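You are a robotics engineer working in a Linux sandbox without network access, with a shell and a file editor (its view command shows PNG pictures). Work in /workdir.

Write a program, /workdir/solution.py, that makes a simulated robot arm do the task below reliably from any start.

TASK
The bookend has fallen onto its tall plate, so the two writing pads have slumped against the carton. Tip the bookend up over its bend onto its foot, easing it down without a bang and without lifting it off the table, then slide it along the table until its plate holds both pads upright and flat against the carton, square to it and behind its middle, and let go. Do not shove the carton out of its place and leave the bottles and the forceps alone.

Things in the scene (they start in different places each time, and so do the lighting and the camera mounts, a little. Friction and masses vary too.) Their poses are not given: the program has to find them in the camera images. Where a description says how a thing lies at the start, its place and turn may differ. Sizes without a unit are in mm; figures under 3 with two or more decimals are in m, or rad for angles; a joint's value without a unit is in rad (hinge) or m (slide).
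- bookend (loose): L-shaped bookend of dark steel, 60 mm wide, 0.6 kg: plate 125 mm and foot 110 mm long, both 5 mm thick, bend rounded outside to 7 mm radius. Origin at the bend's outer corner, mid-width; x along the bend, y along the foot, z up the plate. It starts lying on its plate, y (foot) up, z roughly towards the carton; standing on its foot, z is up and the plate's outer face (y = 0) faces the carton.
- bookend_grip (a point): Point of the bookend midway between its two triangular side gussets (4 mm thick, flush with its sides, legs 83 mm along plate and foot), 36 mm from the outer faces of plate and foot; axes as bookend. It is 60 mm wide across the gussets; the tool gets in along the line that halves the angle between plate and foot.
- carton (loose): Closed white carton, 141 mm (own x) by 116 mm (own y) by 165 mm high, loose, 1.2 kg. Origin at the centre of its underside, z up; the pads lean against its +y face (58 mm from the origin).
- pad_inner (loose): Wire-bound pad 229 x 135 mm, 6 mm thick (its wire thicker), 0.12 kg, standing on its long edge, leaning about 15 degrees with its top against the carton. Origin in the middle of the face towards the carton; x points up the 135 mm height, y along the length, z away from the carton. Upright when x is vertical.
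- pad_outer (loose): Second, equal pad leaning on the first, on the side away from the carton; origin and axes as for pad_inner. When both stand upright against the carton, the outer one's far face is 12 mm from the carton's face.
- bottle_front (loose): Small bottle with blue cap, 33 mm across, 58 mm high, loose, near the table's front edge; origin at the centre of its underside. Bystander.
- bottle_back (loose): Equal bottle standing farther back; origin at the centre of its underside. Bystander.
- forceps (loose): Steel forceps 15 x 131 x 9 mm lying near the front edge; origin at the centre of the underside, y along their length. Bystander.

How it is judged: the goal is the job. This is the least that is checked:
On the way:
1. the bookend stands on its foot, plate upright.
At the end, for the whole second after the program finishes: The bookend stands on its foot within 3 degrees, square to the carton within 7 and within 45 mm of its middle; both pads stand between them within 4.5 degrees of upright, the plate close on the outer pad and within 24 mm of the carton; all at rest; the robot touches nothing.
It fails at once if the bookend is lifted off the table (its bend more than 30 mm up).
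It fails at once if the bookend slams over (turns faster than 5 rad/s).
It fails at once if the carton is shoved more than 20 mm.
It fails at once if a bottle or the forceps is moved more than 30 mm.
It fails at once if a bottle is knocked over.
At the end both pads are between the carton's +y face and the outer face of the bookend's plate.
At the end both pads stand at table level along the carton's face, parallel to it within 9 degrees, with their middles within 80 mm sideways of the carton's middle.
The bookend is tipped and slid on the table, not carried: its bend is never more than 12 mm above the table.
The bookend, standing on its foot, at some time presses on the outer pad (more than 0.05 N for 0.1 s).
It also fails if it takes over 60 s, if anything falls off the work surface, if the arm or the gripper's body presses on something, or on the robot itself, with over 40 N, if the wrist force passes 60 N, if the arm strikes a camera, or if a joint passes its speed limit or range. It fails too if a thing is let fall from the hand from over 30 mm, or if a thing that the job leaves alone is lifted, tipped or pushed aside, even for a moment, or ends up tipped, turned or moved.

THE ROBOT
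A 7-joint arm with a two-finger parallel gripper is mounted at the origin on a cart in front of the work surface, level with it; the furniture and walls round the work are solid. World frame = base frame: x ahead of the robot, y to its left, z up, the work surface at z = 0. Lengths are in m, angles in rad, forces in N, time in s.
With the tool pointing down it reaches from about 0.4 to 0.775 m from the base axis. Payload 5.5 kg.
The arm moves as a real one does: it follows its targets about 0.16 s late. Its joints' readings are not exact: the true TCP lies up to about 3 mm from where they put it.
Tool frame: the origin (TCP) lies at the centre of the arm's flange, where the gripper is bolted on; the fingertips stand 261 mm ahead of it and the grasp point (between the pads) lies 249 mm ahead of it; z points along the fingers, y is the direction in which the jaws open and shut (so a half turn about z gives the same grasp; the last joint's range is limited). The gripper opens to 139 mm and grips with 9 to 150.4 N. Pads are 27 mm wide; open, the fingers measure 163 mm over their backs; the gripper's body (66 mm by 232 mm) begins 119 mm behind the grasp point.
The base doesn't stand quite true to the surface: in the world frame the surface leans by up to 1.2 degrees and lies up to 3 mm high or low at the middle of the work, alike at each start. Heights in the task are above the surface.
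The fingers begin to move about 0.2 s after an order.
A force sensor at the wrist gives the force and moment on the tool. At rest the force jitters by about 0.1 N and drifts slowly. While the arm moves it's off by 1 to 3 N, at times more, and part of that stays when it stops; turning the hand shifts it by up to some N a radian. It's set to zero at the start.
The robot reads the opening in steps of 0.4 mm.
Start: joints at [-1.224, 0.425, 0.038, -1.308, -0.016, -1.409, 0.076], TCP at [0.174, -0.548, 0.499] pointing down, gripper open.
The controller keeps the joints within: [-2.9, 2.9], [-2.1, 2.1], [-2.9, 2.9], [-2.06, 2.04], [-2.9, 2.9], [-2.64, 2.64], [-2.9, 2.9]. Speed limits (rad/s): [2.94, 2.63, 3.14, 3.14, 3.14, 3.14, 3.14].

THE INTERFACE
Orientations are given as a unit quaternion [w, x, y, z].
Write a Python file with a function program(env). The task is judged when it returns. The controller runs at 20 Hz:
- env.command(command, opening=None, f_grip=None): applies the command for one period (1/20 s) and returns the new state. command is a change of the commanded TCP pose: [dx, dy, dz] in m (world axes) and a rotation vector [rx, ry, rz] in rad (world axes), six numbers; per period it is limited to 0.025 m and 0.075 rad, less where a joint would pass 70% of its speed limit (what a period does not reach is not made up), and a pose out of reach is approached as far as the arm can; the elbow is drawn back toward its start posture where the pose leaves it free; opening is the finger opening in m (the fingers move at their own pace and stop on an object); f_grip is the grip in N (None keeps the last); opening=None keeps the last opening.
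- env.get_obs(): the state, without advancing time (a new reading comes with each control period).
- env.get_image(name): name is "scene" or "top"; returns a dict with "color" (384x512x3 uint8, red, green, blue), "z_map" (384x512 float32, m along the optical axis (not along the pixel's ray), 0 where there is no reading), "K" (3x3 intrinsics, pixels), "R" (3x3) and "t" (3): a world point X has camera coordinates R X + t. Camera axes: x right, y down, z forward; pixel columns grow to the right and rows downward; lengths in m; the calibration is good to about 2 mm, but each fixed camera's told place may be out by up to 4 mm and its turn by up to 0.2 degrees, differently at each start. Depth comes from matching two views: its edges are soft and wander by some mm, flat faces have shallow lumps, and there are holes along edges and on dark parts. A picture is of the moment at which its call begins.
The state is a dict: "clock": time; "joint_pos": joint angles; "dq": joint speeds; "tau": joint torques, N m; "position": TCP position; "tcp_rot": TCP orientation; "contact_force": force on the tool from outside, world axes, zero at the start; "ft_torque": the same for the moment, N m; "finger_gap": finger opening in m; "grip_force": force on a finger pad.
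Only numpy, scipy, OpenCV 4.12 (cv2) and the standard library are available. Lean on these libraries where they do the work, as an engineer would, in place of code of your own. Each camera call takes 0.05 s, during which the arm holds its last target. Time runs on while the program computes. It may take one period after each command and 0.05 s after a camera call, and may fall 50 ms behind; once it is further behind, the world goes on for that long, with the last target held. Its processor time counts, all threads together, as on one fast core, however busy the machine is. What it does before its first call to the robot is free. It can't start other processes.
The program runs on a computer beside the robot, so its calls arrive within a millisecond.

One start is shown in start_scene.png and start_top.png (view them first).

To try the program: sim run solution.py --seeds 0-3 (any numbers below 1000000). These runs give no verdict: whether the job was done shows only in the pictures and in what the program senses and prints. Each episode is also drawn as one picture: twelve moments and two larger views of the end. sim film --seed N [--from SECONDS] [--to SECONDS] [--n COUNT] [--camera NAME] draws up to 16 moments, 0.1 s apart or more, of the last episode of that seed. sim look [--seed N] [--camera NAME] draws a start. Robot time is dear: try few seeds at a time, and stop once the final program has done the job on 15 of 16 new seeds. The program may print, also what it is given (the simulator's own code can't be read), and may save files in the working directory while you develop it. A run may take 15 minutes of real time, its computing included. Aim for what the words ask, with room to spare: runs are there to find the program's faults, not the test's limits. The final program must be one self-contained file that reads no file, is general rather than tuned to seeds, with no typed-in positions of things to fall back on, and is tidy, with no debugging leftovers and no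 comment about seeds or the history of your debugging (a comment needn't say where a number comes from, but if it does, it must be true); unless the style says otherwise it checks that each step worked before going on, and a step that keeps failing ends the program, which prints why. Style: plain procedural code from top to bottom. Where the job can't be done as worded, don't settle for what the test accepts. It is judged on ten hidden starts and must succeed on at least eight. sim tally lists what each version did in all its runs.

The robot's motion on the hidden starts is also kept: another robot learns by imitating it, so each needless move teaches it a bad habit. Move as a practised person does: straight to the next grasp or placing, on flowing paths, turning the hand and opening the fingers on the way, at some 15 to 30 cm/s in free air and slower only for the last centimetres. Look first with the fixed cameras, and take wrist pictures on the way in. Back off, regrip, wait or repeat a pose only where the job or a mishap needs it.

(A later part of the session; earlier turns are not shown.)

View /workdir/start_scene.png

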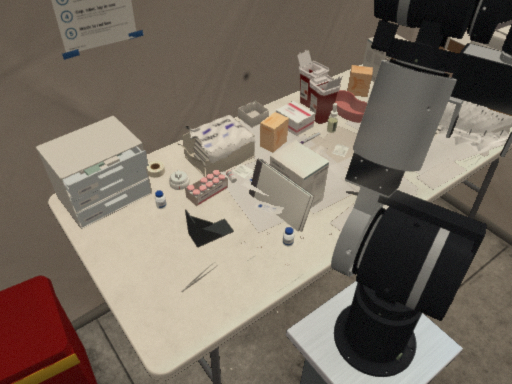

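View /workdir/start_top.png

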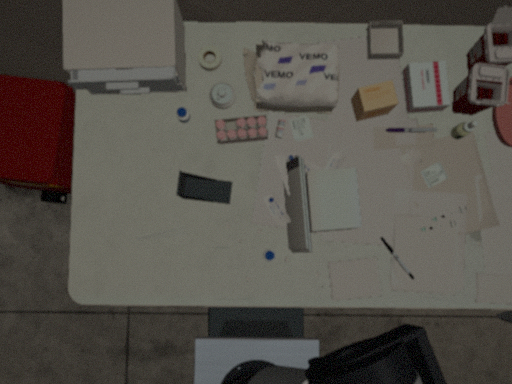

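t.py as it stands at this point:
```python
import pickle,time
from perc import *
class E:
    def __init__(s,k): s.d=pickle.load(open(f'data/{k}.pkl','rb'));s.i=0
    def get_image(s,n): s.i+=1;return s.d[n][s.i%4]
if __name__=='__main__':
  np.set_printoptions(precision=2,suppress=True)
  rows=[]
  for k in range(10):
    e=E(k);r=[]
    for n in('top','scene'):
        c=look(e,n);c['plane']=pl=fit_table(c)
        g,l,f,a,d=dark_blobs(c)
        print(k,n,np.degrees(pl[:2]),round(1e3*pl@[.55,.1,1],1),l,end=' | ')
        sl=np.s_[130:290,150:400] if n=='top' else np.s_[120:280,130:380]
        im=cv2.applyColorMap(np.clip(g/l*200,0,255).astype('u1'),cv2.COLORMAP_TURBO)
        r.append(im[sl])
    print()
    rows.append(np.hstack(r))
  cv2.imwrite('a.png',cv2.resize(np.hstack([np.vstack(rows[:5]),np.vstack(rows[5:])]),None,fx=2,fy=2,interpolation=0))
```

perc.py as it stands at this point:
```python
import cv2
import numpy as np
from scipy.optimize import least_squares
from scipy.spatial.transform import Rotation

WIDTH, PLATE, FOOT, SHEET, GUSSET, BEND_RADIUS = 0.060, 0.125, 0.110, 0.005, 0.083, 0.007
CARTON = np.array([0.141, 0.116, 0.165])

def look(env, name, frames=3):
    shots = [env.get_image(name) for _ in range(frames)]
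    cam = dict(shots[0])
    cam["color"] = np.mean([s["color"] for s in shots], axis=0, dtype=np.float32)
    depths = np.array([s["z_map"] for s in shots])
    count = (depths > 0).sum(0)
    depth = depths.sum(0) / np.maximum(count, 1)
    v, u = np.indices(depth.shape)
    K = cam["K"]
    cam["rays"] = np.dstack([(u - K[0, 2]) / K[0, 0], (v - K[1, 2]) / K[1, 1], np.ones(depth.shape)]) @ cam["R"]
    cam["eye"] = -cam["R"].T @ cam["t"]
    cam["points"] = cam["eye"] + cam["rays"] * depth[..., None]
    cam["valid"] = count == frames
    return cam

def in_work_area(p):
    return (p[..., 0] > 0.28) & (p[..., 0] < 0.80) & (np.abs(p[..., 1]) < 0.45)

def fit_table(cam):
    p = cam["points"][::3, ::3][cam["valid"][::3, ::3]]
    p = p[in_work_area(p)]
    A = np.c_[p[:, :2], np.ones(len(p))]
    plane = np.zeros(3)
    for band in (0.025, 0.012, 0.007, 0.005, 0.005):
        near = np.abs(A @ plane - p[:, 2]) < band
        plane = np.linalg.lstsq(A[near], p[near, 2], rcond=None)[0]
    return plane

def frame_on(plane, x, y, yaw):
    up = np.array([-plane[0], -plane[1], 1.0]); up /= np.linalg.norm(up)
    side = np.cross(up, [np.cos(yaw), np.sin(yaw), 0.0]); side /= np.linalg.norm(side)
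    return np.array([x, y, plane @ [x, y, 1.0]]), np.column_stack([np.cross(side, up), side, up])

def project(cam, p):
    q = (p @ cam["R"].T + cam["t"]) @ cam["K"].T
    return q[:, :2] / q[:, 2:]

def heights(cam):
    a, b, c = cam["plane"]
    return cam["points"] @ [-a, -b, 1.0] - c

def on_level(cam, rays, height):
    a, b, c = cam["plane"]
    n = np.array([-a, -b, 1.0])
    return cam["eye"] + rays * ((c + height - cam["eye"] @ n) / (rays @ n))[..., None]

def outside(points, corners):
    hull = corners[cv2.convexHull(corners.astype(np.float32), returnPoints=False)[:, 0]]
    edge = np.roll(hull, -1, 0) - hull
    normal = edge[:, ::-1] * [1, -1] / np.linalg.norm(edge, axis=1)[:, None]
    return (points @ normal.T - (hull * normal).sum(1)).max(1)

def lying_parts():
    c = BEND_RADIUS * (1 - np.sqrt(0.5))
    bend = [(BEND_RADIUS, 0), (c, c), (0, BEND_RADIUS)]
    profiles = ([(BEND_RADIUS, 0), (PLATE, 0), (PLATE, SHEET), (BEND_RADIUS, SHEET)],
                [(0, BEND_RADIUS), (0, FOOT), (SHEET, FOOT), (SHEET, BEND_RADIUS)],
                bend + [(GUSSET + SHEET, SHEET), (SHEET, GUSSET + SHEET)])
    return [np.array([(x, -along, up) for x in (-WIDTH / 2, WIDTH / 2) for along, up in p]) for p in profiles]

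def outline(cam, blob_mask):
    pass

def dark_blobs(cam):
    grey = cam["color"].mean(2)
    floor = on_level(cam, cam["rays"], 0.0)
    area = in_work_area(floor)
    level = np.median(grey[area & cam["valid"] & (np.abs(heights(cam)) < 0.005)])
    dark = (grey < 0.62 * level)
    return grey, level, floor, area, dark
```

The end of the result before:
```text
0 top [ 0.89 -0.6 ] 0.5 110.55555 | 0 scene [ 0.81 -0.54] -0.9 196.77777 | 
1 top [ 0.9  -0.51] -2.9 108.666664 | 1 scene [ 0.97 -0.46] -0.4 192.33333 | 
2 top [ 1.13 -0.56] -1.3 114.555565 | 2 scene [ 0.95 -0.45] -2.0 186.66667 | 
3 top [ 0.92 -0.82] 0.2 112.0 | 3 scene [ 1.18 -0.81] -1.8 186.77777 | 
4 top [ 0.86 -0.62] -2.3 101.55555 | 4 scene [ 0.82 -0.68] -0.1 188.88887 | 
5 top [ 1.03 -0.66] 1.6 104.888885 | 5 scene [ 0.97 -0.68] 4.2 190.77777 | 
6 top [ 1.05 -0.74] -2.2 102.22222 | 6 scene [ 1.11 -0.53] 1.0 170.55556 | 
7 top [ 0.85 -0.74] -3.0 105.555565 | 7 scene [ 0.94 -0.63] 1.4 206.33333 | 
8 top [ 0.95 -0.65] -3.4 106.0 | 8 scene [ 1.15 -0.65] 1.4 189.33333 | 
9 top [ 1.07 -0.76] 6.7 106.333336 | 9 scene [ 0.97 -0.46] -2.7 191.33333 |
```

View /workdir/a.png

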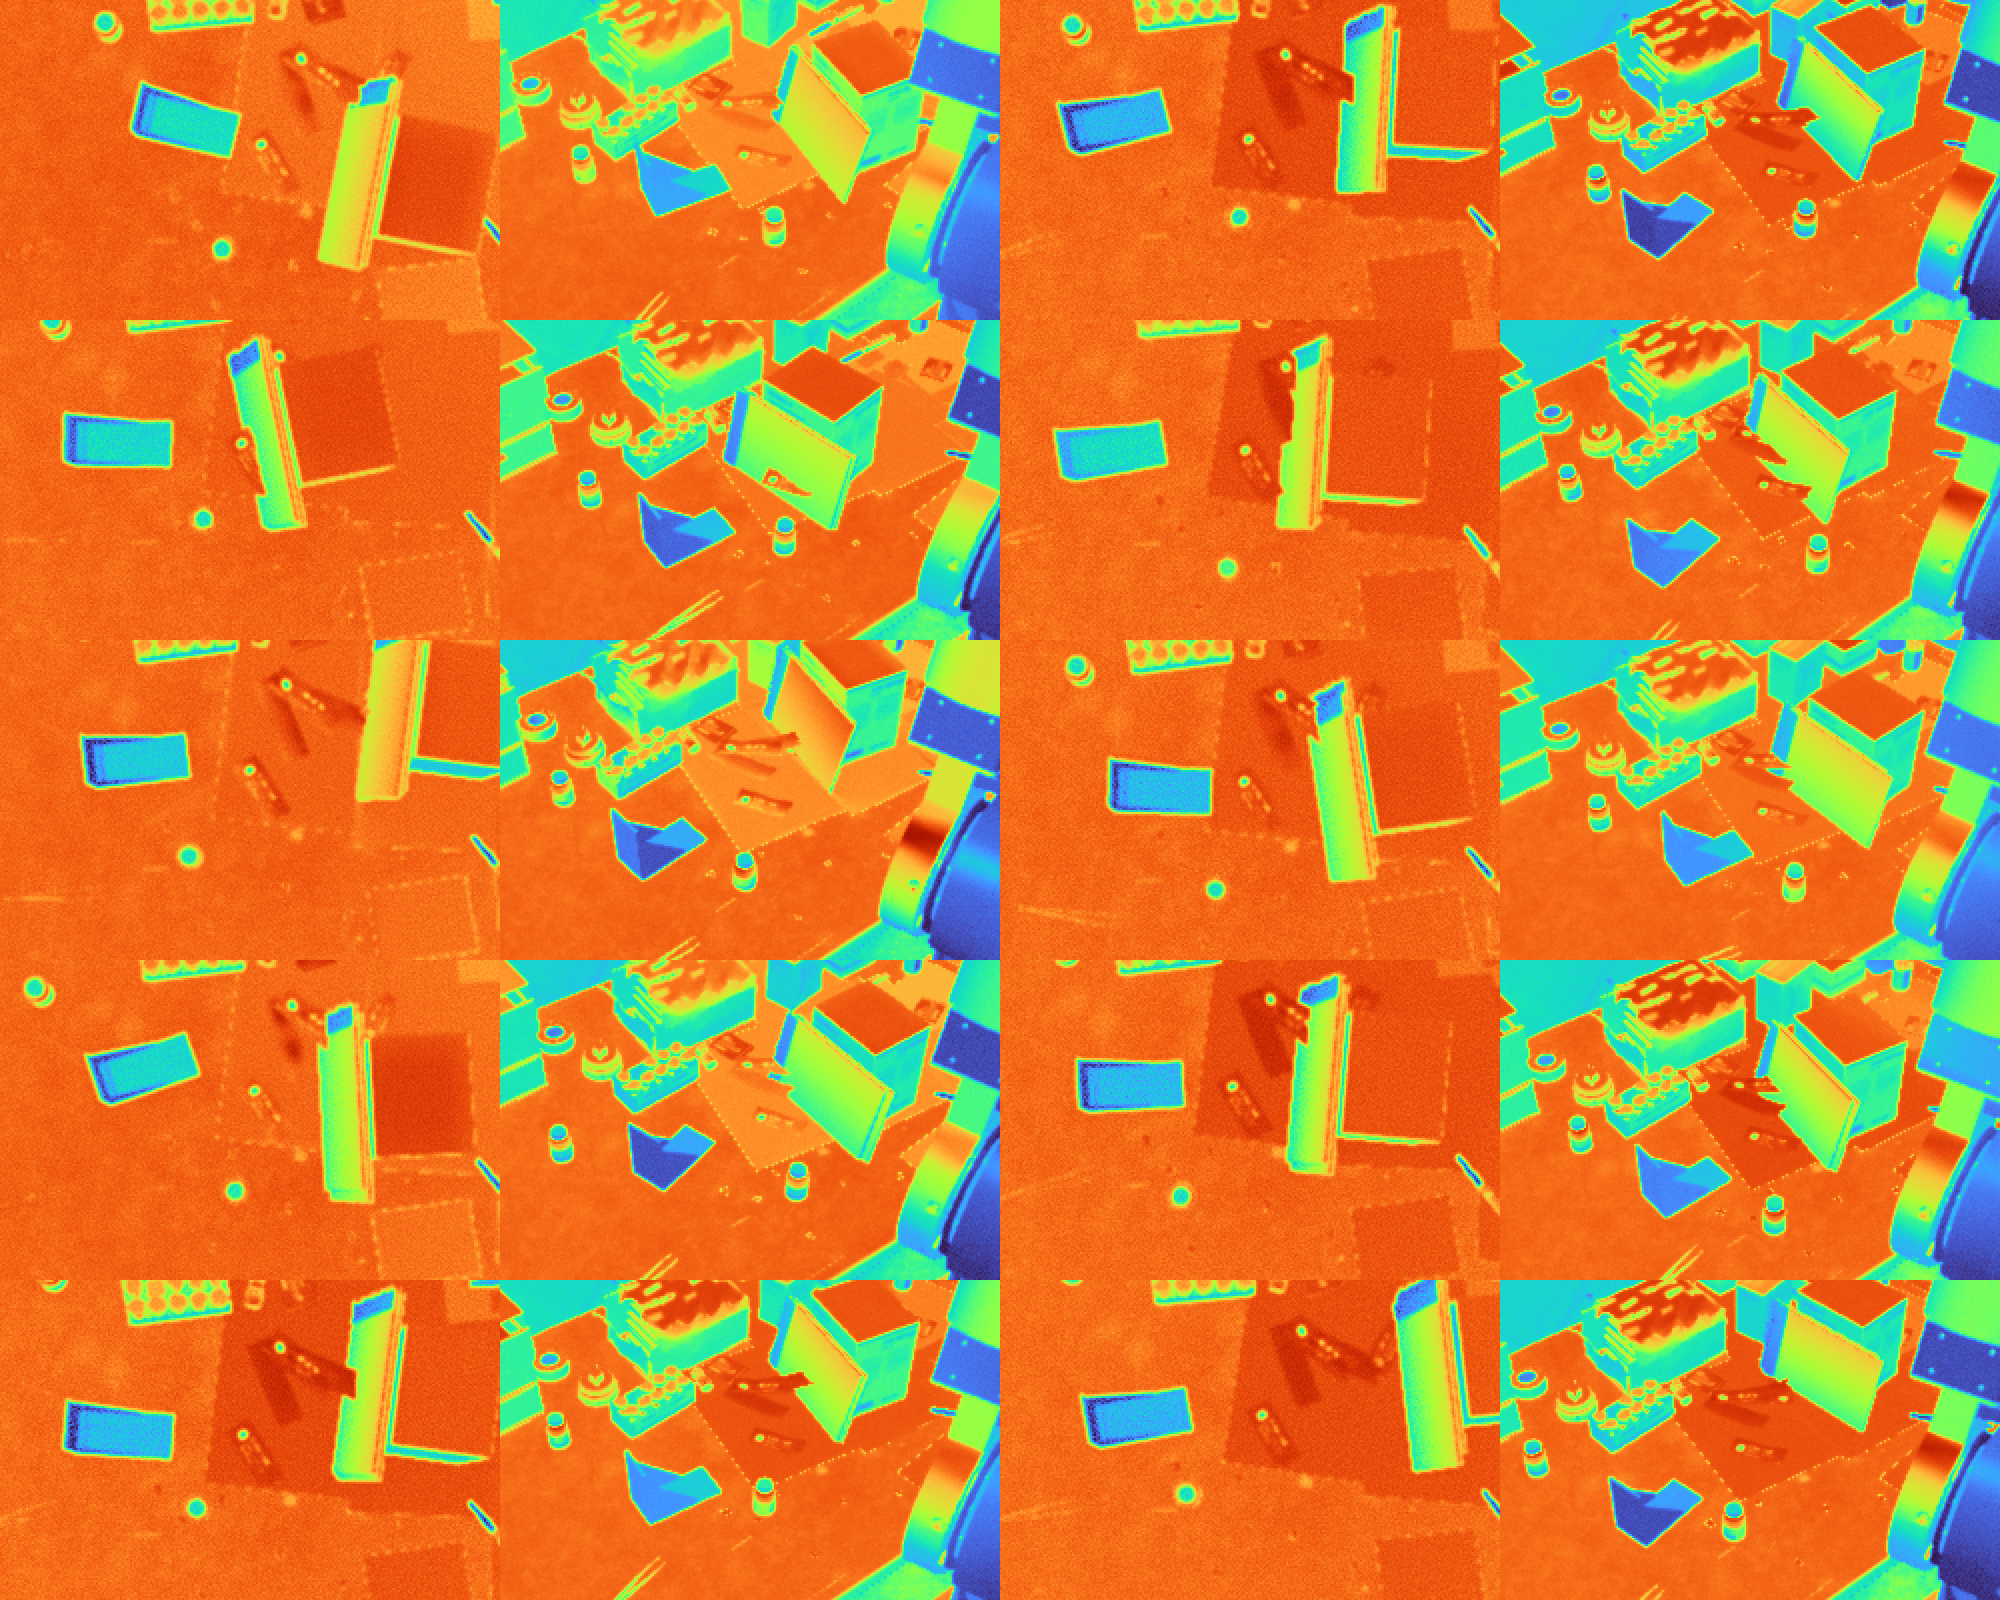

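```bash
cd /workdir; python3 - <<'E'
s=open('perc.py').read()
s=s[:s.index('def outline(')]
s+='''
def blobs(mask):
    contours = cv2.findContours(mask.astype(np.uint8), cv2.RETR_EXTERNAL, cv2.CHAIN_APPROX_NONE)[0]
    return [c[:, 0] for c in contours if len(c) > 12]

def box_of(cam, contour, height):
    p = on_level(cam, cam["rays"][contour[:, 1], contour[:, 0]], height)
    centre, size, angle = cv2.minAreaRect(p[:, :2].astype(np.float32))
    yaw = np.radians(angle + (90 if size[1] > size[0] else 0))
    return np.array(centre), np.sort(size)[::-1], yaw

def table_grey(cam):
    flat = cam["valid"] & in_work_area(cam["points"]) & (np.abs(heights(cam)) < 0.005)
    return np.median(cam["grey"][flat])

def fit_bookend(cam, guess):
    parts = lying_parts()
    def silhouettes(pose):
        origin, axes = frame_on(cam["plane"], *pose[:3])
        return [project(cam, origin + part @ axes.T) for part in parts]
    corners = np.vstack(silhouettes(guess))
    lo = np.maximum(corners.min(0) - 12, 0).astype(int)
    hi = (corners.max(0) + 12).astype(int)
    zoom = 3
    patch = cv2.resize(cam["grey"][lo[1]:hi[1], lo[0]:hi[0]], None, fx=zoom, fy=zoom)
    contour = max(blobs(patch < 0.64 * table_grey(cam)), key=cv2.contourArea)
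    rim = (contour[::2] + 0.5) / zoom - 0.5 + lo
    def misfit(pose):
        return np.min([outside(rim, s) for s in silhouettes(pose)], axis=0) - pose[3]
    fit = least_squares(misfit, [*guess, 0.0], loss="cauchy", f_scale=0.7, x_scale=[0.002, 0.002, 0.03, 1], xtol=1e-4)
    return fit.x, np.median(np.abs(fit.fun))

def rough_carton(cam):
    h = heights(cam)
    boxes = [box_of(cam, c, CARTON[2]) for c in blobs(cam["valid"] & (np.abs(h - CARTON[2]) < 0.015))]
    boxes = [b for b in boxes if in_work_area(b[0])]
    return min(boxes, key=lambda b: np.abs(b[1] - CARTON[:2]).sum())

def rough_bookend(cam):
    dark = cv2.morphologyEx((cam["grey"] < 0.62 * table_grey(cam)).astype(np.uint8), cv2.MORPH_OPEN, np.ones((7, 7)))
    boxes = [box_of(cam, c, 0.02) for c in blobs(dark)]
    boxes = [b for b in boxes if in_work_area(b[0])]
    return min(boxes, key=lambda b: np.abs(b[1] - [PLATE + 0.01, WIDTH]).sum())

def fit_carton(cam, guess):
    """edges of the lid that face the camera"""
    origin, axes = frame_on(cam["plane"], *guess)
    along = np.linspace(-0.8, 0.8, 25)
    across = np.linspace(-0.012, 0.012, 49)
    found = []
    for k, sign in ((1, 1), (0, np.sign((cam["eye"] - origin) @ axes[:, 0]))):
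        grid = np.zeros((len(along), len(across), 3))
        grid[..., 2] = CARTON[2]
        grid[..., 1 - k] = along[:, None] * CARTON[1 - k] / 2
        grid[..., k] = sign * (CARTON[k] / 2 + across)
        world = origin + grid @ axes.T
        uv = project(cam, world.reshape(-1, 3)).reshape(*grid.shape[:2], 2).astype(np.float32)
        profile = cv2.GaussianBlur(cv2.remap(cam["grey"], uv, None, cv2.INTER_LINEAR), (0, 0), 1.5)
        found.append((k, sign, world[np.arange(len(along)), np.gradient(profile, axis=1).argmin(1)]))
    def misfit(pose):
        origin, axes = frame_on(cam["plane"], *pose)
        return np.concatenate([sign * (p - origin) @ axes[:, k] - CARTON[k] / 2 for k, sign, p in found])
    fit = least_squares(misfit, guess, loss="cauchy", f_scale=0.001, x_scale=[0.002, 0.002, 0.03], xtol=1e-4)
    return fit.x, np.median(np.abs(fit.fun))

def pad_face(cam, carton, near):
    origin, axes = frame_on(cam["plane"], *carton)
    p = (cam["points"][cam["valid"]] - origin) @ axes
    p = p[(np.abs(p[:, 0]) < 0.07) & (p[:, 2] > 0.06) & (p[:, 2] < 0.115) & (p[:, 1] > 0.058) & (p[:, 1] < 0.12)]
    A = np.c_[p[:, 0], p[:, 2] - 0.13, np.ones(len(p))]
    return np.linalg.lstsq(A, p[:, 1] - 0.058, rcond=None)[0]
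'''
s=s.replace('    depths = np','    cam["grey"] = cam["color"].mean(2)\n    depths = np')
open('perc.py','w').write(s)
E
cat > t2.py <<'E'
from t import *
np.set_printoptions(precision=1,suppress=True,linewidth=200)
U=np.array([1e3,1e3,57.3])
for k in range(10):
    e=E(k);t0=time.process_time()
    top,sc=look(e,'top'),look(e,'scene')
    for c in(top,sc): c['plane']=fit_table(c)
    t1=time.process_time()
    cc,cs,cy=rough_carton(top);cy=(cy+np.pi/2)%np.pi-np.pi/2
    bc,bs,by=rough_bookend(top)
    d=np.array([np.cos(by),np.sin(by)]);d*=np.sign(d@(bc-cc))
    g=[*(bc+d*.062),np.arctan2(d[1],d[0])-np.pi/2]
    bt,rt=fit_bookend(top,g);bsn,rs=fit_bookend(sc,bt[:3])
    cr=np.array([*cc,cy]);cf,rc=fit_carton(sc,cr+bsn[:3]*[1,1,0]-bt[:3]*[1,1,0])
    print(k,'B',bt[:3]*U,'sc-top',(bsn-bt)[:3]*U,'res %.2f %.2f dil %.2f %.2f'%(rt,rs,bt[3],bsn[3]),'C',cr*U,'sc-top',(cf-cr)*U,'%.2f'%(rc*1e3),cs*1e3,bs*1e3,'pad',pad_face(top,cr,0)*[57,57,1e3],pad_face(sc,cf,0)*[57,57,1e3],'%.2f %.2f'%(t1-t0,time.process_time()-t1))
E
OMP_NUM_THREADS=1 python3 t2.py
```

```text
0 B [548.7 122.8 -13.2] sc-top [-8.8  0.4 -0.9] res 0.15 0.25 dil -0.67 -0.40 C [ 448.7 -221.1  -13.2] sc-top [-6.2 -5.4  2.3] 0.21 [133.4 113.6] [130.6  63.9] pad [  0.6 -14.5   4.7] [ -1.6 -18.1   8.5] 0.06 0.09
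1 B [509.  187.7  -1.8] sc-top [ 2.2 -1.2 -0.4] res 0.18 0.11 dil -0.62 -0.43 C [ 518.6 -129.4   12.1] sc-top [ 7.2 -4.9 -1.7] 0.14 [136.1 115.2] [134.9  63.7] pad [ -1.3 -16.    5.8] [ -2.3 -15.8  10.4] 0.05 0.08
2 B [522.4 174.5   5. ] sc-top [-7.3  5.9  0.1] res 0.17 0.13 dil -0.56 -0.35 C [ 562.4 -282.9   -9. ] sc-top [-2.7  2.4 -0.3] 0.11 [138.4 115.1] [135.4  65.1] pad [ -2.  -15.8   5.4] [  2.  -12.3  13. ] 0.04 0.09
3 B [517.9 163.   18.2] sc-top [ 3.6  3.5 -0.1] res 0.11 0.12 dil -0.65 -0.29 C [ 484.7 -219.9    1.9] sc-top [ 7.5 -2.6  0.4] 0.11 [129.8 116. ] [133.1  65.3] pad [  1.2 -16.1   7. ] [ -2.1 -17.5  10.1] 0.04 0.08
4 B [515.6 186.   -5.4] sc-top [-0.8 -2.7 -0.1] res 0.14 0.10 dil -0.57 -0.41 C [ 529.9 -254.9   -8.8] sc-top [ 5.8 -8.5 -0.5] 0.15 [136.1 115.4] [136.9  63.7] pad [ -3.6 -16.6   7.5] [  0.6 -15.9   9.5] 0.04 0.08
5 B [518.8 197.6  13.5] sc-top [-3.9  3.5  0.5] res 0.13 0.12 dil -0.62 -0.34 C [ 541.6 -252.6   -6.4] sc-top [ 4.8 -0.3  1.4] 0.16 [138.4 113.4] [136.1  67.7] pad [  0.6 -14.2   6. ] [ -2.  -15.7   8.9] 0.04 0.08
6 B [490.1 197.4  11.6] sc-top [ 5.   5.4 -0.2] res 0.11 0.11 dil -0.65 -0.34 C [ 509.5 -178.6   -0.5] sc-top [ 8.8  0.  -2.2] 0.17 [133.  109.8] [137.2  64.8] pad [ -3.8 -18.3   2.2] [ -1.3 -15.1   9.3] 0.04 0.08
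7 B [501.6 133.1  -3.2] sc-top [ 1.5 -1.  -0.4] res 0.14 0.12 dil -0.54 -0.43 C [ 505.5 -224.9    5. ] sc-top [ 1.8 -7.2  1.5] 0.15 [137.3 115.6] [129.6  64.9] pad [  3.9 -18.9   4.2] [  0.8 -15.7  11.5] 0.04 0.07
8 B [505.2 154.6   2.2] sc-top [-3.3  2.6 -0.5] res 0.12 0.11 dil -0.54 -0.43 C [ 498.6 -211.6   -8.3] sc-top [-0.1  0.9  1.9] 0.15 [131.7 116.6] [131.4  63.3] pad [  2.3 -18.3   7.2] [ -2.1 -11.4  12.1] 0.04 0.08
9 B [494.1 186.3  11.2] sc-top [-5.1  3.6  0.2] res 0.15 0.12 dil -0.62 -0.29 C [ 565.7 -308.7    5.9] sc-top [ 1.8 -5.   0.5] 0.15 [133.3 115.5] [134.2  65.3] pad [  1.2 -15.1   4. ] [  1.2 -16.7   8.4] 0.04 0.08
```

```bash
cd /workdir; mkdir -p logs; cp perc.py e1.py; cat >> e1.py <<'E'

import pickle
LOG=[]
REACH=0.249
class Arm: pass
def rot(v): return Rotation.from_rotvec(v).as_matrix()
def send(env,arm,grip,R,tag,opening=None,f=None):
    p=grip-REACH*R[:,2]
    o=env.command(np.r_[p-arm.p,Rotation.from_matrix(R@arm.R.T).as_rotvec()],opening,f)
    arm.p,arm.R=p,R
    LOG.append(dict(o,tag=tag,cp=p,cR=R,cg=grip))
    return o
def ease(T):
    s=np.linspace(0,1,int(T*20)+1)[1:]; return s*s*(3-2*s)
def program(env):
  try:
    top,sc=look(env,'top'),look(env,'scene')
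    for c in(top,sc): c['plane']=fit_table(c)
    cc,cs,cy=rough_carton(top);cy=(cy+np.pi/2)%np.pi-np.pi/2
    bc,bs,by=rough_bookend(top)
    d=np.array([np.cos(by),np.sin(by)]);d*=np.sign(d@(bc-cc))
    g=[*(bc+d*.062),np.arctan2(d[1],d[0])-np.pi/2]
    bt,rt=fit_bookend(top,g);bsn,rs=fit_bookend(sc,bt[:3])
    b=(bt+bsn)[:3]/2; plane=(top['plane']+sc['plane'])/2
    O,A=frame_on(plane,*b)
    o=env.get_obs();arm=Arm();arm.p=o['position'];arm.R=Rotation.from_quat(o['tcp_rot'],scalar_first=True).as_matrix()
    z=A@np.array([0,1,-1])/2**.5;y=-A[:,0];Rg=np.column_stack([np.cross(y,z),y,z])
    G=O+A@[0,-.034,.034]
    g0=arm.p+REACH*arm.R[:,2];R0=arm.R;w=Rotation.from_matrix(Rg@R0.T).as_rotvec()
    c1=g0+[.2,.15,.02];c2=G-z*.3
    for s in ease(5):
        send(env,arm,(1-s)**3*g0+3*s*(1-s)**2*c1+3*s*s*(1-s)*c2+s**3*G,rot(w*min(1,s/.8))@R0,'app',.095)
    for i in range(10): o=send(env,arm,G,Rg,'wait')
    def pose(a,dz):
        Q=rot(-A[:,0]*a);C=O+A@[0,-.007,.007]
        return C+A[:,1]*.007*a+Q@(G-C)+A[:,2]*dz,Q@Rg
    F0=o['contact_force']
    for i in range(25): o=send(env,arm,G,Rg,'close',0.03,40)
    dz=0
    for i in range(30):
        dz-=.0001;o=send(env,arm,*pose(0,dz),'press')
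        if (o['contact_force']-F0)[2]>12:break
    for i in range(15): o=send(env,arm,*pose(0,dz),'hold')
    while dz<.002:
        dz+=.0002;o=send(env,arm,*pose(0,dz),'up')
    for i in range(10): o=send(env,arm,*pose(0,dz),'hold2')
    for a in list(np.zeros(15))+list(ease(4)*np.pi/2)+[np.pi/2]*20:
        dz+=np.clip(((o['contact_force']-F0)[2]-3)*2e-5,-.0005,.0005)
        o=send(env,arm,*pose(a,dz),'tip');LOG[-1].update(a=a,dz=dz)
    g1,R1=pose(a,dz)
    for i in range(25): o=send(env,arm,g1,R1,'open',.095)
  finally:
    pickle.dump(LOG,open('logs/e1.pkl','wb'))
E
sim run e1.py --seeds 0-0; cat > pl.py <<'E'
import pickle,sys,numpy as np
from scipy.spatial.transform import Rotation as Ro
np.set_printoptions(precision=2,suppress=True,linewidth=220,sign=' ',floatmode='fixed')
L=pickle.load(open(sys.argv[1],'rb'))
for l in L[::int(sys.argv[2])]:
    R=Ro.from_quat(l['tcp_rot'],scalar_first=True).as_matrix()
    print('%.2f %-6s'%(l['clock'],l['tag']),'F',l['contact_force'],'T',l['ft_torque'],'eg',(l['position']+.249*R[:,2]-l['cg'])*1e3,'gap %.1f %.0f'%(l['finger_gap']*1e3,l['grip_force']),'a %.0f dz %.2f'%(l.get('a',0)*57.3,l.get('dz',0)*1e3),l['joint_pos'] if len(sys.argv)>3 else '')
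E
python3 pl.py logs/e1.pkl 3 q
```

```text
seed 0: ran (17.85 s)
  peaks (forces smoothed over 0.04 s; joint_speed as a share of its limit): {'wrist_N': 18.07, 'joint_speed': 0.3}
seed 0 drawn, picture: /workdir/pics/film_11_0.png
1 run
0.35 app    F [ 0.09  0.19  0.04] T [ 0.00  0.00 -0.01] eg [-0.18 -0.13 -0.02] gap 138.7 0 a 0 dz 0.00 [-1.22  0.43  0.04 -1.31 -0.02 -1.41  0.08]
0.50 app    F [-0.13 -0.35 -0.14] T [-0.04  0.01 -0.00] eg [-2.78 -2.08 -0.26] gap 138.7 0 a 0 dz 0.00 [-1.22  0.43  0.04 -1.31 -0.02 -1.41  0.08]
0.65 app    F [-0.64  0.18  0.18] T [-0.03  0.06 -0.00] eg [-6.47 -4.59  0.31] gap 106.9 0 a 0 dz 0.00 [-1.22  0.43  0.04 -1.31 -0.02 -1.42  0.09]
0.80 app    F [-0.62  0.08 -0.01] T [-0.04  0.03 -0.00] eg [-8.31 -6.74  0.33] gap 95.6 0 a 0 dz 0.00 [-1.21  0.43  0.04 -1.30 -0.01 -1.43  0.10]
0.95 app    F [-0.55 -0.65 -0.29] T [-0.09  0.03  0.00] eg [-10.27  -8.81  -0.22] gap 94.9 0 a 0 dz 0.00 [-1.20  0.43  0.05 -1.29 -0.01 -1.44  0.12]
1.10 app    F [-0.24 -0.15 -0.18] T [-0.14  0.02 -0.01] eg [-12.18 -11.00  -0.41] gap 94.9 0 a 0 dz 0.00 [-1.19  0.44  0.05 -1.28 -0.00 -1.47  0.15]
1.25 app    F [-0.44 -0.16  0.06] T [-0.18  0.01 -0.00] eg [-13.88 -13.24  -0.37] gap 94.9 0 a 0 dz 0.00 [-1.17  0.44  0.06 -1.27  0.00 -1.49  0.19]
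1.40 app    F [-0.13  0.69 -0.26] T [-0.23  0.01  0.00] eg [-15.31 -15.48  -0.26] gap 94.9 0 a 0 dz 0.00 [-1.15  0.45  0.07 -1.26  0.02 -1.52  0.23]
1.55 app    F [-0.17  0.22  0.17] T [-0.31  0.02 -0.00] eg [-16.45 -17.73  -0.03] gap 94.9 0 a 0 dz 0.00 [-1.13  0.45  0.08 -1.25  0.03 -1.55  0.28]
1.70 app    F [-0.06 -0.22  0.06] T [-0.37  0.02 -0.01] eg [-17.27 -19.95   0.34] gap 94.9 0 a 0 dz 0.00 [-1.11  0.46  0.09 -1.24  0.05 -1.57  0.33]
1.85 app    F [ 0.53 -0.22 -0.04] T [-0.44  0.03 -0.01] eg [-17.81 -22.09   0.86] gap 94.9 0 a 0 dz 0.00 [-1.09  0.46  0.10 -1.24  0.07 -1.60  0.38]
2.00 app    F [-0.02 -0.23  0.38] T [-0.52  0.05 -0.01] eg [-18.03 -24.18   1.60] gap 94.9 0 a 0 dz 0.00 [-1.07  0.47  0.10 -1.23  0.09 -1.62  0.44]
2.15 app    F [-0.29  0.25  0.06] T [-0.62  0.03 -0.01] eg [-17.60 -26.70   2.91] gap 94.9 0 a 0 dz 0.00 [-1.04  0.47  0.11 -1.24  0.12 -1.64  0.50]
2.30 app    F [ 0.10  0.51  0.88] T [-0.70  0.05 -0.02] eg [-17.39 -28.30   3.87] gap 94.9 0 a 0 dz 0.00 [-1.02  0.47  0.12 -1.25  0.15 -1.65  0.55]
2.45 app    F [ 0.18  0.30  0.08] T [-0.80  0.06 -0.02] eg [-16.98 -29.69   4.99] gap 94.9 0 a 0 dz 0.00 [-0.99  0.47  0.13 -1.26  0.19 -1.65  0.61]
2.60 app    F [-0.14 -0.71  0.48] T [-0.86  0.10 -0.02] eg [-17.14 -29.99   6.48] gap 94.9 0 a 0 dz 0.00 [-0.97  0.47  0.14 -1.29  0.23 -1.65  0.67]
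2.75 app    F [ 0.72  0.45 -0.14] T [-0.97  0.10 -0.03] eg [-16.42 -30.81   7.67] gap 94.9 0 a 0 dz 0.00 [-0.94  0.47  0.14 -1.32  0.27 -1.64  0.72]
2.90 app    F [ 0.81 -0.77  0.87] T [-1.06  0.13 -0.02] eg [-15.60 -31.29   9.04] gap 94.9 0 a 0 dz 0.00 [-0.92  0.47  0.15 -1.35  0.31 -1.62  0.77]
3.05 app    F [ 0.40 -1.00  1.26] T [-1.15  0.15 -0.04] eg [-14.52 -31.42  10.39] gap 94.9 0 a 0 dz 0.00 [-0.90  0.47  0.15 -1.39  0.36 -1.59  0.81]
3.20 app    F [ 0.12 -0.74  0.68] T [-1.21  0.19 -0.03] eg [-13.60 -31.16  11.86] gap 94.9 0 a 0 dz 0.00 [-0.87  0.47  0.16 -1.43  0.40 -1.55  0.84]
3.35 app    F [ 0.23 -1.22  0.97] T [-1.29  0.22 -0.04] eg [-12.55 -30.57  13.22] gap 94.9 0 a 0 dz 0.00 [-0.85  0.48  0.16 -1.48  0.45 -1.51  0.87]
3.50 app    F [ 1.07  0.06  0.17] T [-1.36  0.26 -0.05] eg [-11.46 -29.66  14.47] gap 94.9 0 a 0 dz 0.00 [-0.83  0.49  0.17 -1.53  0.49 -1.47  0.89]
3.65 app    F [ 0.02 -0.30  0.40] T [-1.41  0.31 -0.03] eg [-10.35 -28.43  15.55] gap 94.9 0 a 0 dz 0.00 [-0.81  0.50  0.17 -1.58  0.54 -1.42  0.91]
3.80 app    F [ 0.89 -0.64  1.22] T [-1.49  0.34 -0.05] eg [ -9.26 -26.91  16.39] gap 94.9 0 a 0 dz 0.00 [-0.79  0.51  0.18 -1.62  0.59 -1.37  0.91]
3.95 app    F [ 0.55  0.02  0.37] T [-1.53  0.38 -0.04] eg [ -8.29 -25.27  16.77] gap 94.9 0 a 0 dz 0.00 [-0.77  0.53  0.19 -1.67  0.64 -1.31  0.91]
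4.10 app    F [ 0.62 -1.09  0.55] T [-1.60  0.41 -0.05] eg [ -7.63 -23.88  16.22] gap 94.9 0 a 0 dz 0.00 [-0.74  0.55  0.19 -1.70  0.67 -1.25  0.90]
4.25 app    F [ 0.76 -0.73  1.27] T [-1.55  0.38 -0.05] eg [ -6.27 -21.16  16.71] gap 94.9 0 a 0 dz 0.00 [-0.71  0.56  0.20 -1.74  0.69 -1.20  0.90]
4.40 app    F [ 0.01  0.02  0.87] T [-1.57  0.39 -0.04] eg [ -5.27 -18.56  16.27] gap 94.9 0 a 0 dz 0.00 [-0.67  0.58  0.21 -1.76  0.72 -1.14  0.89]
4.55 app    F [ 1.11  0.41  0.26] T [-1.57  0.39 -0.04] eg [ -4.46 -15.96  15.10] gap 94.9 0 a 0 dz 0.00 [-0.65  0.60  0.21 -1.78  0.74 -1.09  0.89]
4.70 app    F [ 0.39 -0.69  0.93] T [-1.57  0.40 -0.04] eg [ -3.64 -13.39  13.33] gap 94.9 0 a 0 dz 0.00 [-0.62  0.62  0.22 -1.80  0.76 -1.05  0.88]
4.85 app    F [ 0.68 -0.77  0.32] T [-1.57  0.40 -0.04] eg [ -2.98 -10.84  10.97] gap 94.9 0 a 0 dz 0.00 [-0.60  0.63  0.23 -1.81  0.77 -1.01  0.87]
5.00 app    F [ 0.81 -0.46  0.63] T [-1.57  0.40 -0.04] eg [-2.27 -8.16  8.39] gap 94.9 0 a 0 dz 0.00 [-0.58  0.65  0.23 -1.82  0.79 -0.98  0.86]
5.15 app    F [-0.21 -0.43  0.10] T [-1.57  0.41 -0.05] eg [-1.51 -5.30  5.55] gap 94.9 0 a 0 dz 0.00 [-0.57  0.66  0.23 -1.82  0.80 -0.96  0.85]
5.30 app    F [ 0.87 -0.23  0.20] T [-1.58  0.41 -0.04] eg [-0.72 -2.21  2.44] gap 94.9 0 a 0 dz 0.00 [-0.56  0.67  0.23 -1.83  0.81 -0.95  0.85]
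5.45 wait   F [ 0.57 -0.19  0.86] T [-1.55  0.39 -0.06] eg [-0.14  0.17  0.93] gap 94.9 0 a 0 dz 0.00 [-0.56  0.67  0.23 -1.83  0.81 -0.94  0.84]
5.60 wait   F [ 0.35 -0.70  0.74] T [-1.58  0.41 -0.04] eg [-0.20 -0.18  0.60] gap 94.9 0 a 0 dz 0.00 [-0.55  0.67  0.23 -1.83  0.81 -0.94  0.84]
5.75 wait   F [ 0.52 -0.54  0.73] T [-1.57  0.41 -0.04] eg [-0.26 -0.52  0.19] gap 94.9 0 a 0 dz 0.00 [-0.55  0.67  0.23 -1.83  0.82 -0.94  0.84]
5.90 close  F [ 0.53 -0.49  0.91] T [-1.57  0.40 -0.05] eg [-0.08 -0.52  0.15] gap 94.9 0 a 0 dz 0.00 [-0.55  0.68  0.22 -1.83  0.82 -0.94  0.84]
6.05 close  F [ 0.46 -0.46  0.79] T [-1.57  0.41 -0.04] eg [-0.10 -0.39  0.26] gap 88.7 0 a 0 dz 0.00 [-0.55  0.68  0.22 -1.83  0.82 -0.95  0.84]
6.20 close  F [ 0.46 -2.02 -1.10] T [-2.18  0.37 -0.11] eg [-0.05 -0.41  0.38] gap 59.9 40 a 0 dz 0.00 [-0.55  0.68  0.22 -1.82  0.82 -0.95  0.84]
6.35 close  F [ 0.66 -0.99  1.66] T [-1.59  0.24 -0.07] eg [-0.05 -0.41  0.37] gap 59.9 40 a 0 dz 0.00 [-0.55  0.68  0.22 -1.82  0.82 -0.95  0.84]
6.50 close  F [ 0.84 -1.13  1.59] T [-1.62  0.21 -0.10] eg [-0.05 -0.41  0.37] gap 59.9 40 a 0 dz 0.00 [-0.54  0.68  0.21 -1.82  0.82 -0.95  0.84]
6.65 close  F [ 0.75 -1.56  1.54] T [-1.66  0.17 -0.12] eg [-0.05 -0.40  0.37] gap 59.9 40 a 0 dz 0.00 [-0.54  0.68  0.21 -1.82  0.82 -0.95  0.84]
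6.80 close  F [ 0.95 -1.58  1.81] T [-1.69  0.15 -0.16] eg [-0.05 -0.40  0.38] gap 59.9 40 a 0 dz 0.00 [-0.54  0.68  0.21 -1.82  0.82 -0.95  0.84]
6.95 close  F [ 0.99 -1.61  1.63] T [-1.72  0.13 -0.20] eg [-0.05 -0.39  0.38] gap 59.9 40 a 0 dz 0.00 [-0.54  0.68  0.21 -1.82  0.82 -0.95  0.83]
7.10 press  F [ 1.17 -1.55  1.40] T [-1.76  0.10 -0.22] eg [-0.06 -0.37  0.48] gap 59.9 40 a 0 dz 0.00 [-0.54  0.68  0.21 -1.82  0.82 -0.95  0.83]
7.25 press  F [ 0.57 -2.37  3.76] T [-1.44  0.06 -0.17] eg [-0.08 -0.28  0.77] gap 59.9 40 a 0 dz 0.00 [-0.54  0.68  0.21 -1.82  0.83 -0.95  0.83]
7.40 press  F [-0.20 -3.38  8.90] T [-0.79 -0.03 -0.05] eg [-0.07 -0.10  1.06] gap 59.9 40 a 0 dz 0.00 [-0.54  0.68  0.21 -1.82  0.83 -0.95  0.83]
7.55 press  F [-0.82 -3.95 12.76] T [-0.26 -0.10  0.01] eg [-0.02  0.06  1.35] gap 59.9 40 a 0 dz 0.00 [-0.54  0.68  0.20 -1.82  0.83 -0.95  0.83]
7.70 hold   F [-1.23 -4.45 15.40] T [ 0.11 -0.15  0.08] eg [ 0.03  0.20  1.34] gap 59.9 40 a 0 dz 0.00 [-0.54  0.68  0.20 -1.82  0.83 -0.95  0.83]
7.85 hold   F [-1.32 -4.40 15.34] T [ 0.12 -0.13  0.09] eg [ 0.03  0.21  1.34] gap 59.9 40 a 0 dz 0.00 [-0.54  0.68  0.20 -1.82  0.83 -0.96  0.83]
8.00 hold   F [-1.23 -4.22 15.41] T [ 0.10 -0.12  0.08] eg [ 0.03  0.21  1.34] gap 59.9 40 a 0 dz 0.00 [-0.53  0.68  0.20 -1.82  0.83 -0.96  0.83]
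8.15 hold   F [-1.22 -4.15 15.46] T [ 0.13 -0.12  0.09] eg [ 0.03  0.21  1.34] gap 59.9 40 a 0 dz 0.00 [-0.53  0.68  0.20 -1.82  0.83 -0.96  0.83]
8.30 hold   F [-1.09 -4.25 15.18] T [ 0.12 -0.11  0.09] eg [ 0.03  0.21  1.35] gap 59.9 40 a 0 dz 0.00 [-0.53  0.68  0.20 -1.82  0.83 -0.96  0.83]
8.45 up     F [-0.48 -3.45 13.66] T [-0.09 -0.20  0.00] eg [ 0.04  0.20  0.75] gap 59.9 40 a 0 dz 0.00 [-0.53  0.68  0.20 -1.82  0.83 -0.96  0.83]
8.60 up     F [ 1.01 -2.43  9.82] T [-0.54 -0.36 -0.25] eg [ 0.05  0.20  0.16] gap 59.9 40 a 0 dz 0.00 [-0.53  0.68  0.20 -1.82  0.83 -0.96  0.83]
8.75 up     F [ 2.72 -1.25  5.66] T [-1.02 -0.50 -0.48] eg [ 0.05  0.19 -0.43] gap 59.9 40 a 0 dz 0.00 [-0.53  0.68  0.20 -1.82  0.83 -0.96  0.83]
8.90 up     F [ 1.29  0.20 -1.61] T [-2.02  0.25 -0.12] eg [-0.25  0.22 -0.98] gap 59.9 40 a 0 dz 0.00 [-0.53  0.68  0.19 -1.82  0.83 -0.96  0.83]
9.05 up     F [ 0.46 -0.89 -5.84] T [-2.82  0.69 -0.06] eg [-0.39 -0.40 -1.15] gap 59.9 40 a 0 dz 0.00 [-0.53  0.68  0.19 -1.82  0.83 -0.96  0.83]
9.20 hold2  F [ 0.67 -0.64 -5.65] T [-2.79  0.68 -0.07] eg [-0.39 -0.34 -0.10] gap 59.9 40 a 0 dz 0.00 [-0.53  0.68  0.19 -1.82  0.83 -0.96  0.83]
9.35 hold2  F [ 0.75 -0.58 -5.70] T [-2.80  0.69 -0.07] eg [-0.53 -0.33  0.14] gap 59.9 40 a 0 dz 0.00 [-0.53  0.68  0.19 -1.82  0.83 -0.96  0.83]
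9.50 hold2  F [ 0.42 -0.48 -5.86] T [-2.80  0.70 -0.06] eg [-0.65 -0.35  0.14] gap 59.9 40 a 0 dz 0.00 [-0.53  0.68  0.19 -1.82  0.83 -0.96  0.83]
9.65 tip    F [ 0.58 -0.74 -5.58] T [-2.80  0.69 -0.06] eg [-0.35 -0.38  0.65] gap 59.9 40 a 0 dz 1.63 [-0.53  0.68  0.19 -1.82  0.83 -0.96  0.83]
9.80 tip    F [ 0.59 -0.52 -5.75] T [-2.81  0.68 -0.07] eg [-0.10 -0.38  1.29] gap 59.9 40 a 0 dz 1.08 [-0.53  0.68  0.19 -1.82  0.83 -0.96  0.83]
9.95 tip    F [ 0.67 -0.65 -5.34] T [-2.79  0.68 -0.08] eg [ 0.05 -0.33  1.81] gap 59.9 40 a 0 dz 0.53 [-0.53  0.68  0.19 -1.82  0.83 -0.96  0.83]
10.10 tip    F [ 0.62 -0.56 -5.55] T [-2.80  0.69 -0.05] eg [-0.30 -0.04  1.59] gap 59.9 40 a 0 dz -0.02 [-0.53  0.68  0.19 -1.82  0.83 -0.96  0.83]
10.25 tip    F [ 0.37 -0.53 -5.56] T [-2.81  0.69 -0.06] eg [-0.39 -0.06  1.16] gap 59.9 40 a 0 dz -0.57 [-0.53  0.68  0.19 -1.82  0.83 -0.96  0.83]
10.40 tip    F [-1.03 -1.77  4.29] T [-1.38  0.38  0.12] eg [-0.10  0.05  1.18] gap 59.9 40 a 0 dz -0.88 [-0.53  0.68  0.19 -1.82  0.84 -0.96  0.83]
10.55 tip    F [-1.67 -5.36 20.01] T [ 0.91 -0.54  0.08] eg [-0.00  0.12  0.36] gap 59.9 40 a 1 dz -0.49 [-0.52  0.68  0.19 -1.82  0.84 -0.96  0.83]
10.70 tip    F [-1.37 -0.44  8.58] T [ 0.16  0.21  0.43] eg [ 0.17 -0.15 -0.78] gap 59.9 40 a 3 dz 0.26 [-0.51  0.67  0.18 -1.82  0.83 -0.95  0.85]
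10.85 tip    F [ 0.49  1.02  2.93] T [-0.50  0.04  0.04] eg [ 0.13 -0.83 -1.05] gap 59.9 40 a 5 dz 0.38 [-0.48  0.65  0.17 -1.82  0.82 -0.94  0.88]
11.00 tip    F [ 0.85  0.16 -1.20] T [-1.42  0.31 -0.02] eg [-0.15 -2.03 -0.97] gap 59.9 40 a 7 dz 0.27 [-0.44  0.63  0.16 -1.82  0.79 -0.92  0.92]
11.15 tip    F [ 0.22 -0.62  0.95] T [-1.15  0.22 -0.04] eg [-0.26 -2.52 -0.79] gap 59.9 40 a 10 dz -0.01 [-0.39  0.60  0.14 -1.82  0.76 -0.89  0.98]
11.30 tip    F [ 2.46 -1.50  6.35] T [-0.39 -0.63 -0.43] eg [-0.43 -2.82 -0.94] gap 59.9 40 a 14 dz 0.05 [-0.33  0.58  0.11 -1.82  0.73 -0.87  1.06]
11.45 tip    F [ 2.35 -0.44  2.90] T [-0.54 -0.48 -0.30] eg [-0.71 -3.06 -0.94] gap 59.9 40 a 18 dz 0.15 [-0.25  0.55  0.09 -1.82  0.67 -0.84  1.15]
11.60 tip    F [ 1.63  0.01  1.83] T [-0.61 -0.33 -0.19] eg [-1.12 -3.32 -0.70] gap 59.9 40 a 22 dz 0.07 [-0.16  0.53  0.05 -1.81  0.60 -0.82  1.27]
11.75 tip    F [ 1.96 -0.61  1.29] T [-0.56 -0.33 -0.15] eg [-1.31 -3.51 -0.40] gap 59.9 40 a 27 dz -0.04 [-0.06  0.52  0.02 -1.79  0.52 -0.81  1.39]
11.90 tip    F [ 0.39 -0.64 -6.41] T [-1.21  0.40  0.01] eg [-1.57 -3.67  0.18] gap 59.9 40 a 32 dz -0.20 [ 0.04  0.52 -0.03 -1.77  0.43 -0.80  1.53]
12.05 tip    F [ 0.60 -0.26 -6.41] T [-0.88  0.21 -0.01] eg [-0.78 -3.69  1.66] gap 59.9 40 a 37 dz -0.80 [ 0.15  0.53 -0.07 -1.74  0.34 -0.81  1.67]
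12.20 tip    F [ 0.76 -0.66 -5.66] T [-0.54  0.16 -0.00] eg [-1.00 -3.22  1.96] gap 59.9 40 a 42 dz -1.39 [ 0.26  0.55 -0.11 -1.70  0.25 -0.83  1.81]
12.35 tip    F [-1.69 -0.63  4.99] T [-0.21  0.69  0.02] eg [-1.07 -3.00  2.23] gap 59.9 40 a 47 dz -1.74 [ 0.35  0.59 -0.15 -1.66  0.16 -0.87  1.94]
12.50 tip    F [-2.35 -0.42  7.05] T [-0.20  0.80 -0.05] eg [-0.98 -2.83  2.28] gap 59.9 40 a 52 dz -1.58 [ 0.44  0.63 -0.17 -1.61  0.08 -0.92  2.05]
12.65 tip    F [-1.59 -0.88  4.38] T [-0.13  0.57 -0.09] eg [-1.00 -2.63  2.34] gap 59.9 40 a 57 dz -1.41 [ 0.50  0.67 -0.19 -1.55  0.01 -0.98  2.15]
12.80 tip    F [-1.62 -0.63  2.86] T [ 0.06  0.45 -0.13] eg [-1.00 -2.40  2.52] gap 59.9 40 a 62 dz -1.40 [ 0.56  0.72 -0.20 -1.49 -0.05 -1.05  2.24]
12.95 tip    F [-1.36  0.43  1.81] T [ 0.75  0.31 -0.15] eg [-0.90 -2.19  2.72] gap 59.9 40 a 66 dz -1.44 [ 0.60  0.78 -0.20 -1.42 -0.11 -1.13  2.31]
13.10 tip    F [-0.20  1.33  0.34] T [ 1.05  0.06 -0.12] eg [-0.38 -2.28  3.05] gap 59.9 40 a 71 dz -1.64 [ 0.64  0.83 -0.20 -1.36 -0.15 -1.20  2.37]
13.25 tip    F [-0.67  1.48  2.84] T [ 0.99  0.15 -0.17] eg [-0.25 -2.01  3.19] gap 59.9 40 a 75 dz -1.77 [ 0.66  0.89 -0.19 -1.29 -0.20 -1.28  2.42]
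13.40 tip    F [-0.61  1.73  3.73] T [ 0.97  0.16 -0.21] eg [-0.10 -1.75  3.18] gap 59.9 40 a 78 dz -1.79 [ 0.68  0.95 -0.18 -1.22 -0.23 -1.36  2.45]
13.55 tip    F [-0.49  2.07  3.94] T [ 1.00  0.09 -0.20] eg [ 0.04 -1.46  3.06] gap 59.9 40 a 82 dz -1.76 [ 0.69  1.00 -0.16 -1.16 -0.27 -1.43  2.48]
13.70 tip    F [-0.05  1.87  3.90] T [ 1.02 -0.01 -0.17] eg [ 0.15 -1.12  2.90] gap 59.9 40 a 85 dz -1.75 [ 0.70  1.05 -0.15 -1.10 -0.30 -1.49  2.51]
13.85 tip    F [-0.11  1.99  4.50] T [ 0.98 -0.07 -0.13] eg [ 0.29 -0.86  2.65] gap 59.9 40 a 87 dz -1.71 [ 0.71  1.09 -0.14 -1.04 -0.33 -1.55  2.52]
14.00 tip    F [ 0.43  2.27  4.87] T [ 0.94 -0.15 -0.08] eg [ 0.40 -0.57  2.34] gap 59.9 40 a 89 dz -1.64 [ 0.71  1.13 -0.12 -1.00 -0.35 -1.60  2.54]
14.15 tip    F [ 0.56  2.47  4.83] T [ 0.86 -0.21 -0.04] eg [ 0.51 -0.28  1.96] gap 59.9 40 a 90 dz -1.57 [ 0.71  1.15 -0.11 -0.96 -0.37 -1.64  2.54]
14.30 tip    F [ 0.86  1.88  5.19] T [ 0.77 -0.31  0.02] eg [ 0.60  0.03  1.57] gap 59.9 40 a 90 dz -1.48 [ 0.72  1.17 -0.11 -0.94 -0.38 -1.66  2.55]
14.45 tip    F [ 1.43 -2.45  2.54] T [ 0.87 -0.76  0.25] eg [ 0.49  0.40  1.49] gap 59.9 40 a 90 dz -1.46 [ 0.72  1.18 -0.10 -0.93 -0.39 -1.67  2.55]
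14.60 tip    F [ 1.53  3.06  9.96] T [ 0.61 -0.61  0.15] eg [ 0.36  0.53  1.44] gap 59.9 40 a 90 dz -1.41 [ 0.71  1.18 -0.09 -0.93 -0.40 -1.67  2.55]
14.75 tip    F [-0.45 -1.10  7.67] T [ 0.36 -0.28 -0.01] eg [ 0.37  0.45  1.03] gap 59.9 40 a 90 dz -0.98 [ 0.71  1.18 -0.09 -0.93 -0.40 -1.67  2.56]
14.90 tip    F [-0.15 -1.40  5.50] T [ 0.68 -0.40  0.03] eg [ 0.38  0.45  0.82] gap 59.9 40 a 90 dz -0.76 [ 0.71  1.18 -0.08 -0.93 -0.40 -1.67  2.56]
15.05 tip    F [ 0.42 -1.85  4.03] T [ 0.85 -0.51  0.08] eg [ 0.38  0.46  0.77] gap 59.9 40 a 90 dz -0.69 [ 0.71  1.17 -0.08 -0.93 -0.41 -1.68  2.56]
15.20 tip    F [ 0.89 -0.92  4.17] T [ 0.98 -0.65  0.18] eg [ 0.39  0.46  0.73] gap 59.9 40 a 90 dz -0.65 [ 0.71  1.17 -0.08 -0.93 -0.41 -1.68  2.56]
15.35 open   F [ 1.68  0.03  4.30] T [ 1.15 -0.78  0.29] eg [ 0.39  0.45  0.71] gap 59.9 40 a 0 dz 0.00 [ 0.70  1.17 -0.07 -0.94 -0.41 -1.68  2.56]
15.50 open   F [ 2.35  0.72  3.94] T [ 1.32 -0.90  0.33] eg [ 0.28  0.35  0.72] gap 59.9 40 a 0 dz 0.00 [ 0.70  1.17 -0.07 -0.94 -0.41 -1.68  2.56]
15.65 open   F [ 0.81 -0.95 -0.88] T [ 1.65 -0.36  0.05] eg [-0.64  0.04  0.20] gap 88.7 0 a 0 dz 0.00 [ 0.70  1.17 -0.07 -0.94 -0.41 -1.68  2.56]
15.80 open   F [ 0.63 -0.54 -0.83] T [ 1.66 -0.37  0.03] eg [-0.36 -0.22  0.50] gap 94.9 0 a 0 dz 0.00 [ 0.70  1.17 -0.06 -0.94 -0.42 -1.68  2.57]
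15.95 open   F [ 0.62 -0.39 -0.71] T [ 1.66 -0.36  0.04] eg [-0.21 -0.25  0.74] gap 94.9 0 a 0 dz 0.00 [ 0.70  1.17 -0.06 -0.94 -0.42 -1.68  2.57]
16.10 open   F [ 0.81 -0.44 -0.54] T [ 1.67 -0.36  0.05] eg [-0.17 -0.26  0.80] gap 94.9 0 a 0 dz 0.00 [ 0.70  1.17 -0.06 -0.94 -0.42 -1.68  2.57]
16.25 open   F [ 0.59 -0.51 -0.82] T [ 1.67 -0.36  0.05] eg [-0.16 -0.27  0.82] gap 94.9 0 a 0 dz 0.00 [ 0.70  1.17 -0.06 -0.94 -0.42 -1.68  2.57]
16.40 open   F [ 0.39 -0.56 -0.77] T [ 1.66 -0.35  0.04] eg [-0.15 -0.28  0.84] gap 94.9 0 a 0 dz 0.00 [ 0.70  1.17 -0.05 -0.94 -0.43 -1.68  2.57]
16.55 open   F [ 0.44 -0.32 -0.66] T [ 1.66 -0.37  0.04] eg [-0.14 -0.28  0.85] gap 94.9 0 a 0 dz 0.00 [ 0.70  1.17 -0.05 -0.94 -0.43 -1.68  2.57]
```

View /workdir/pics/film_11_0.png

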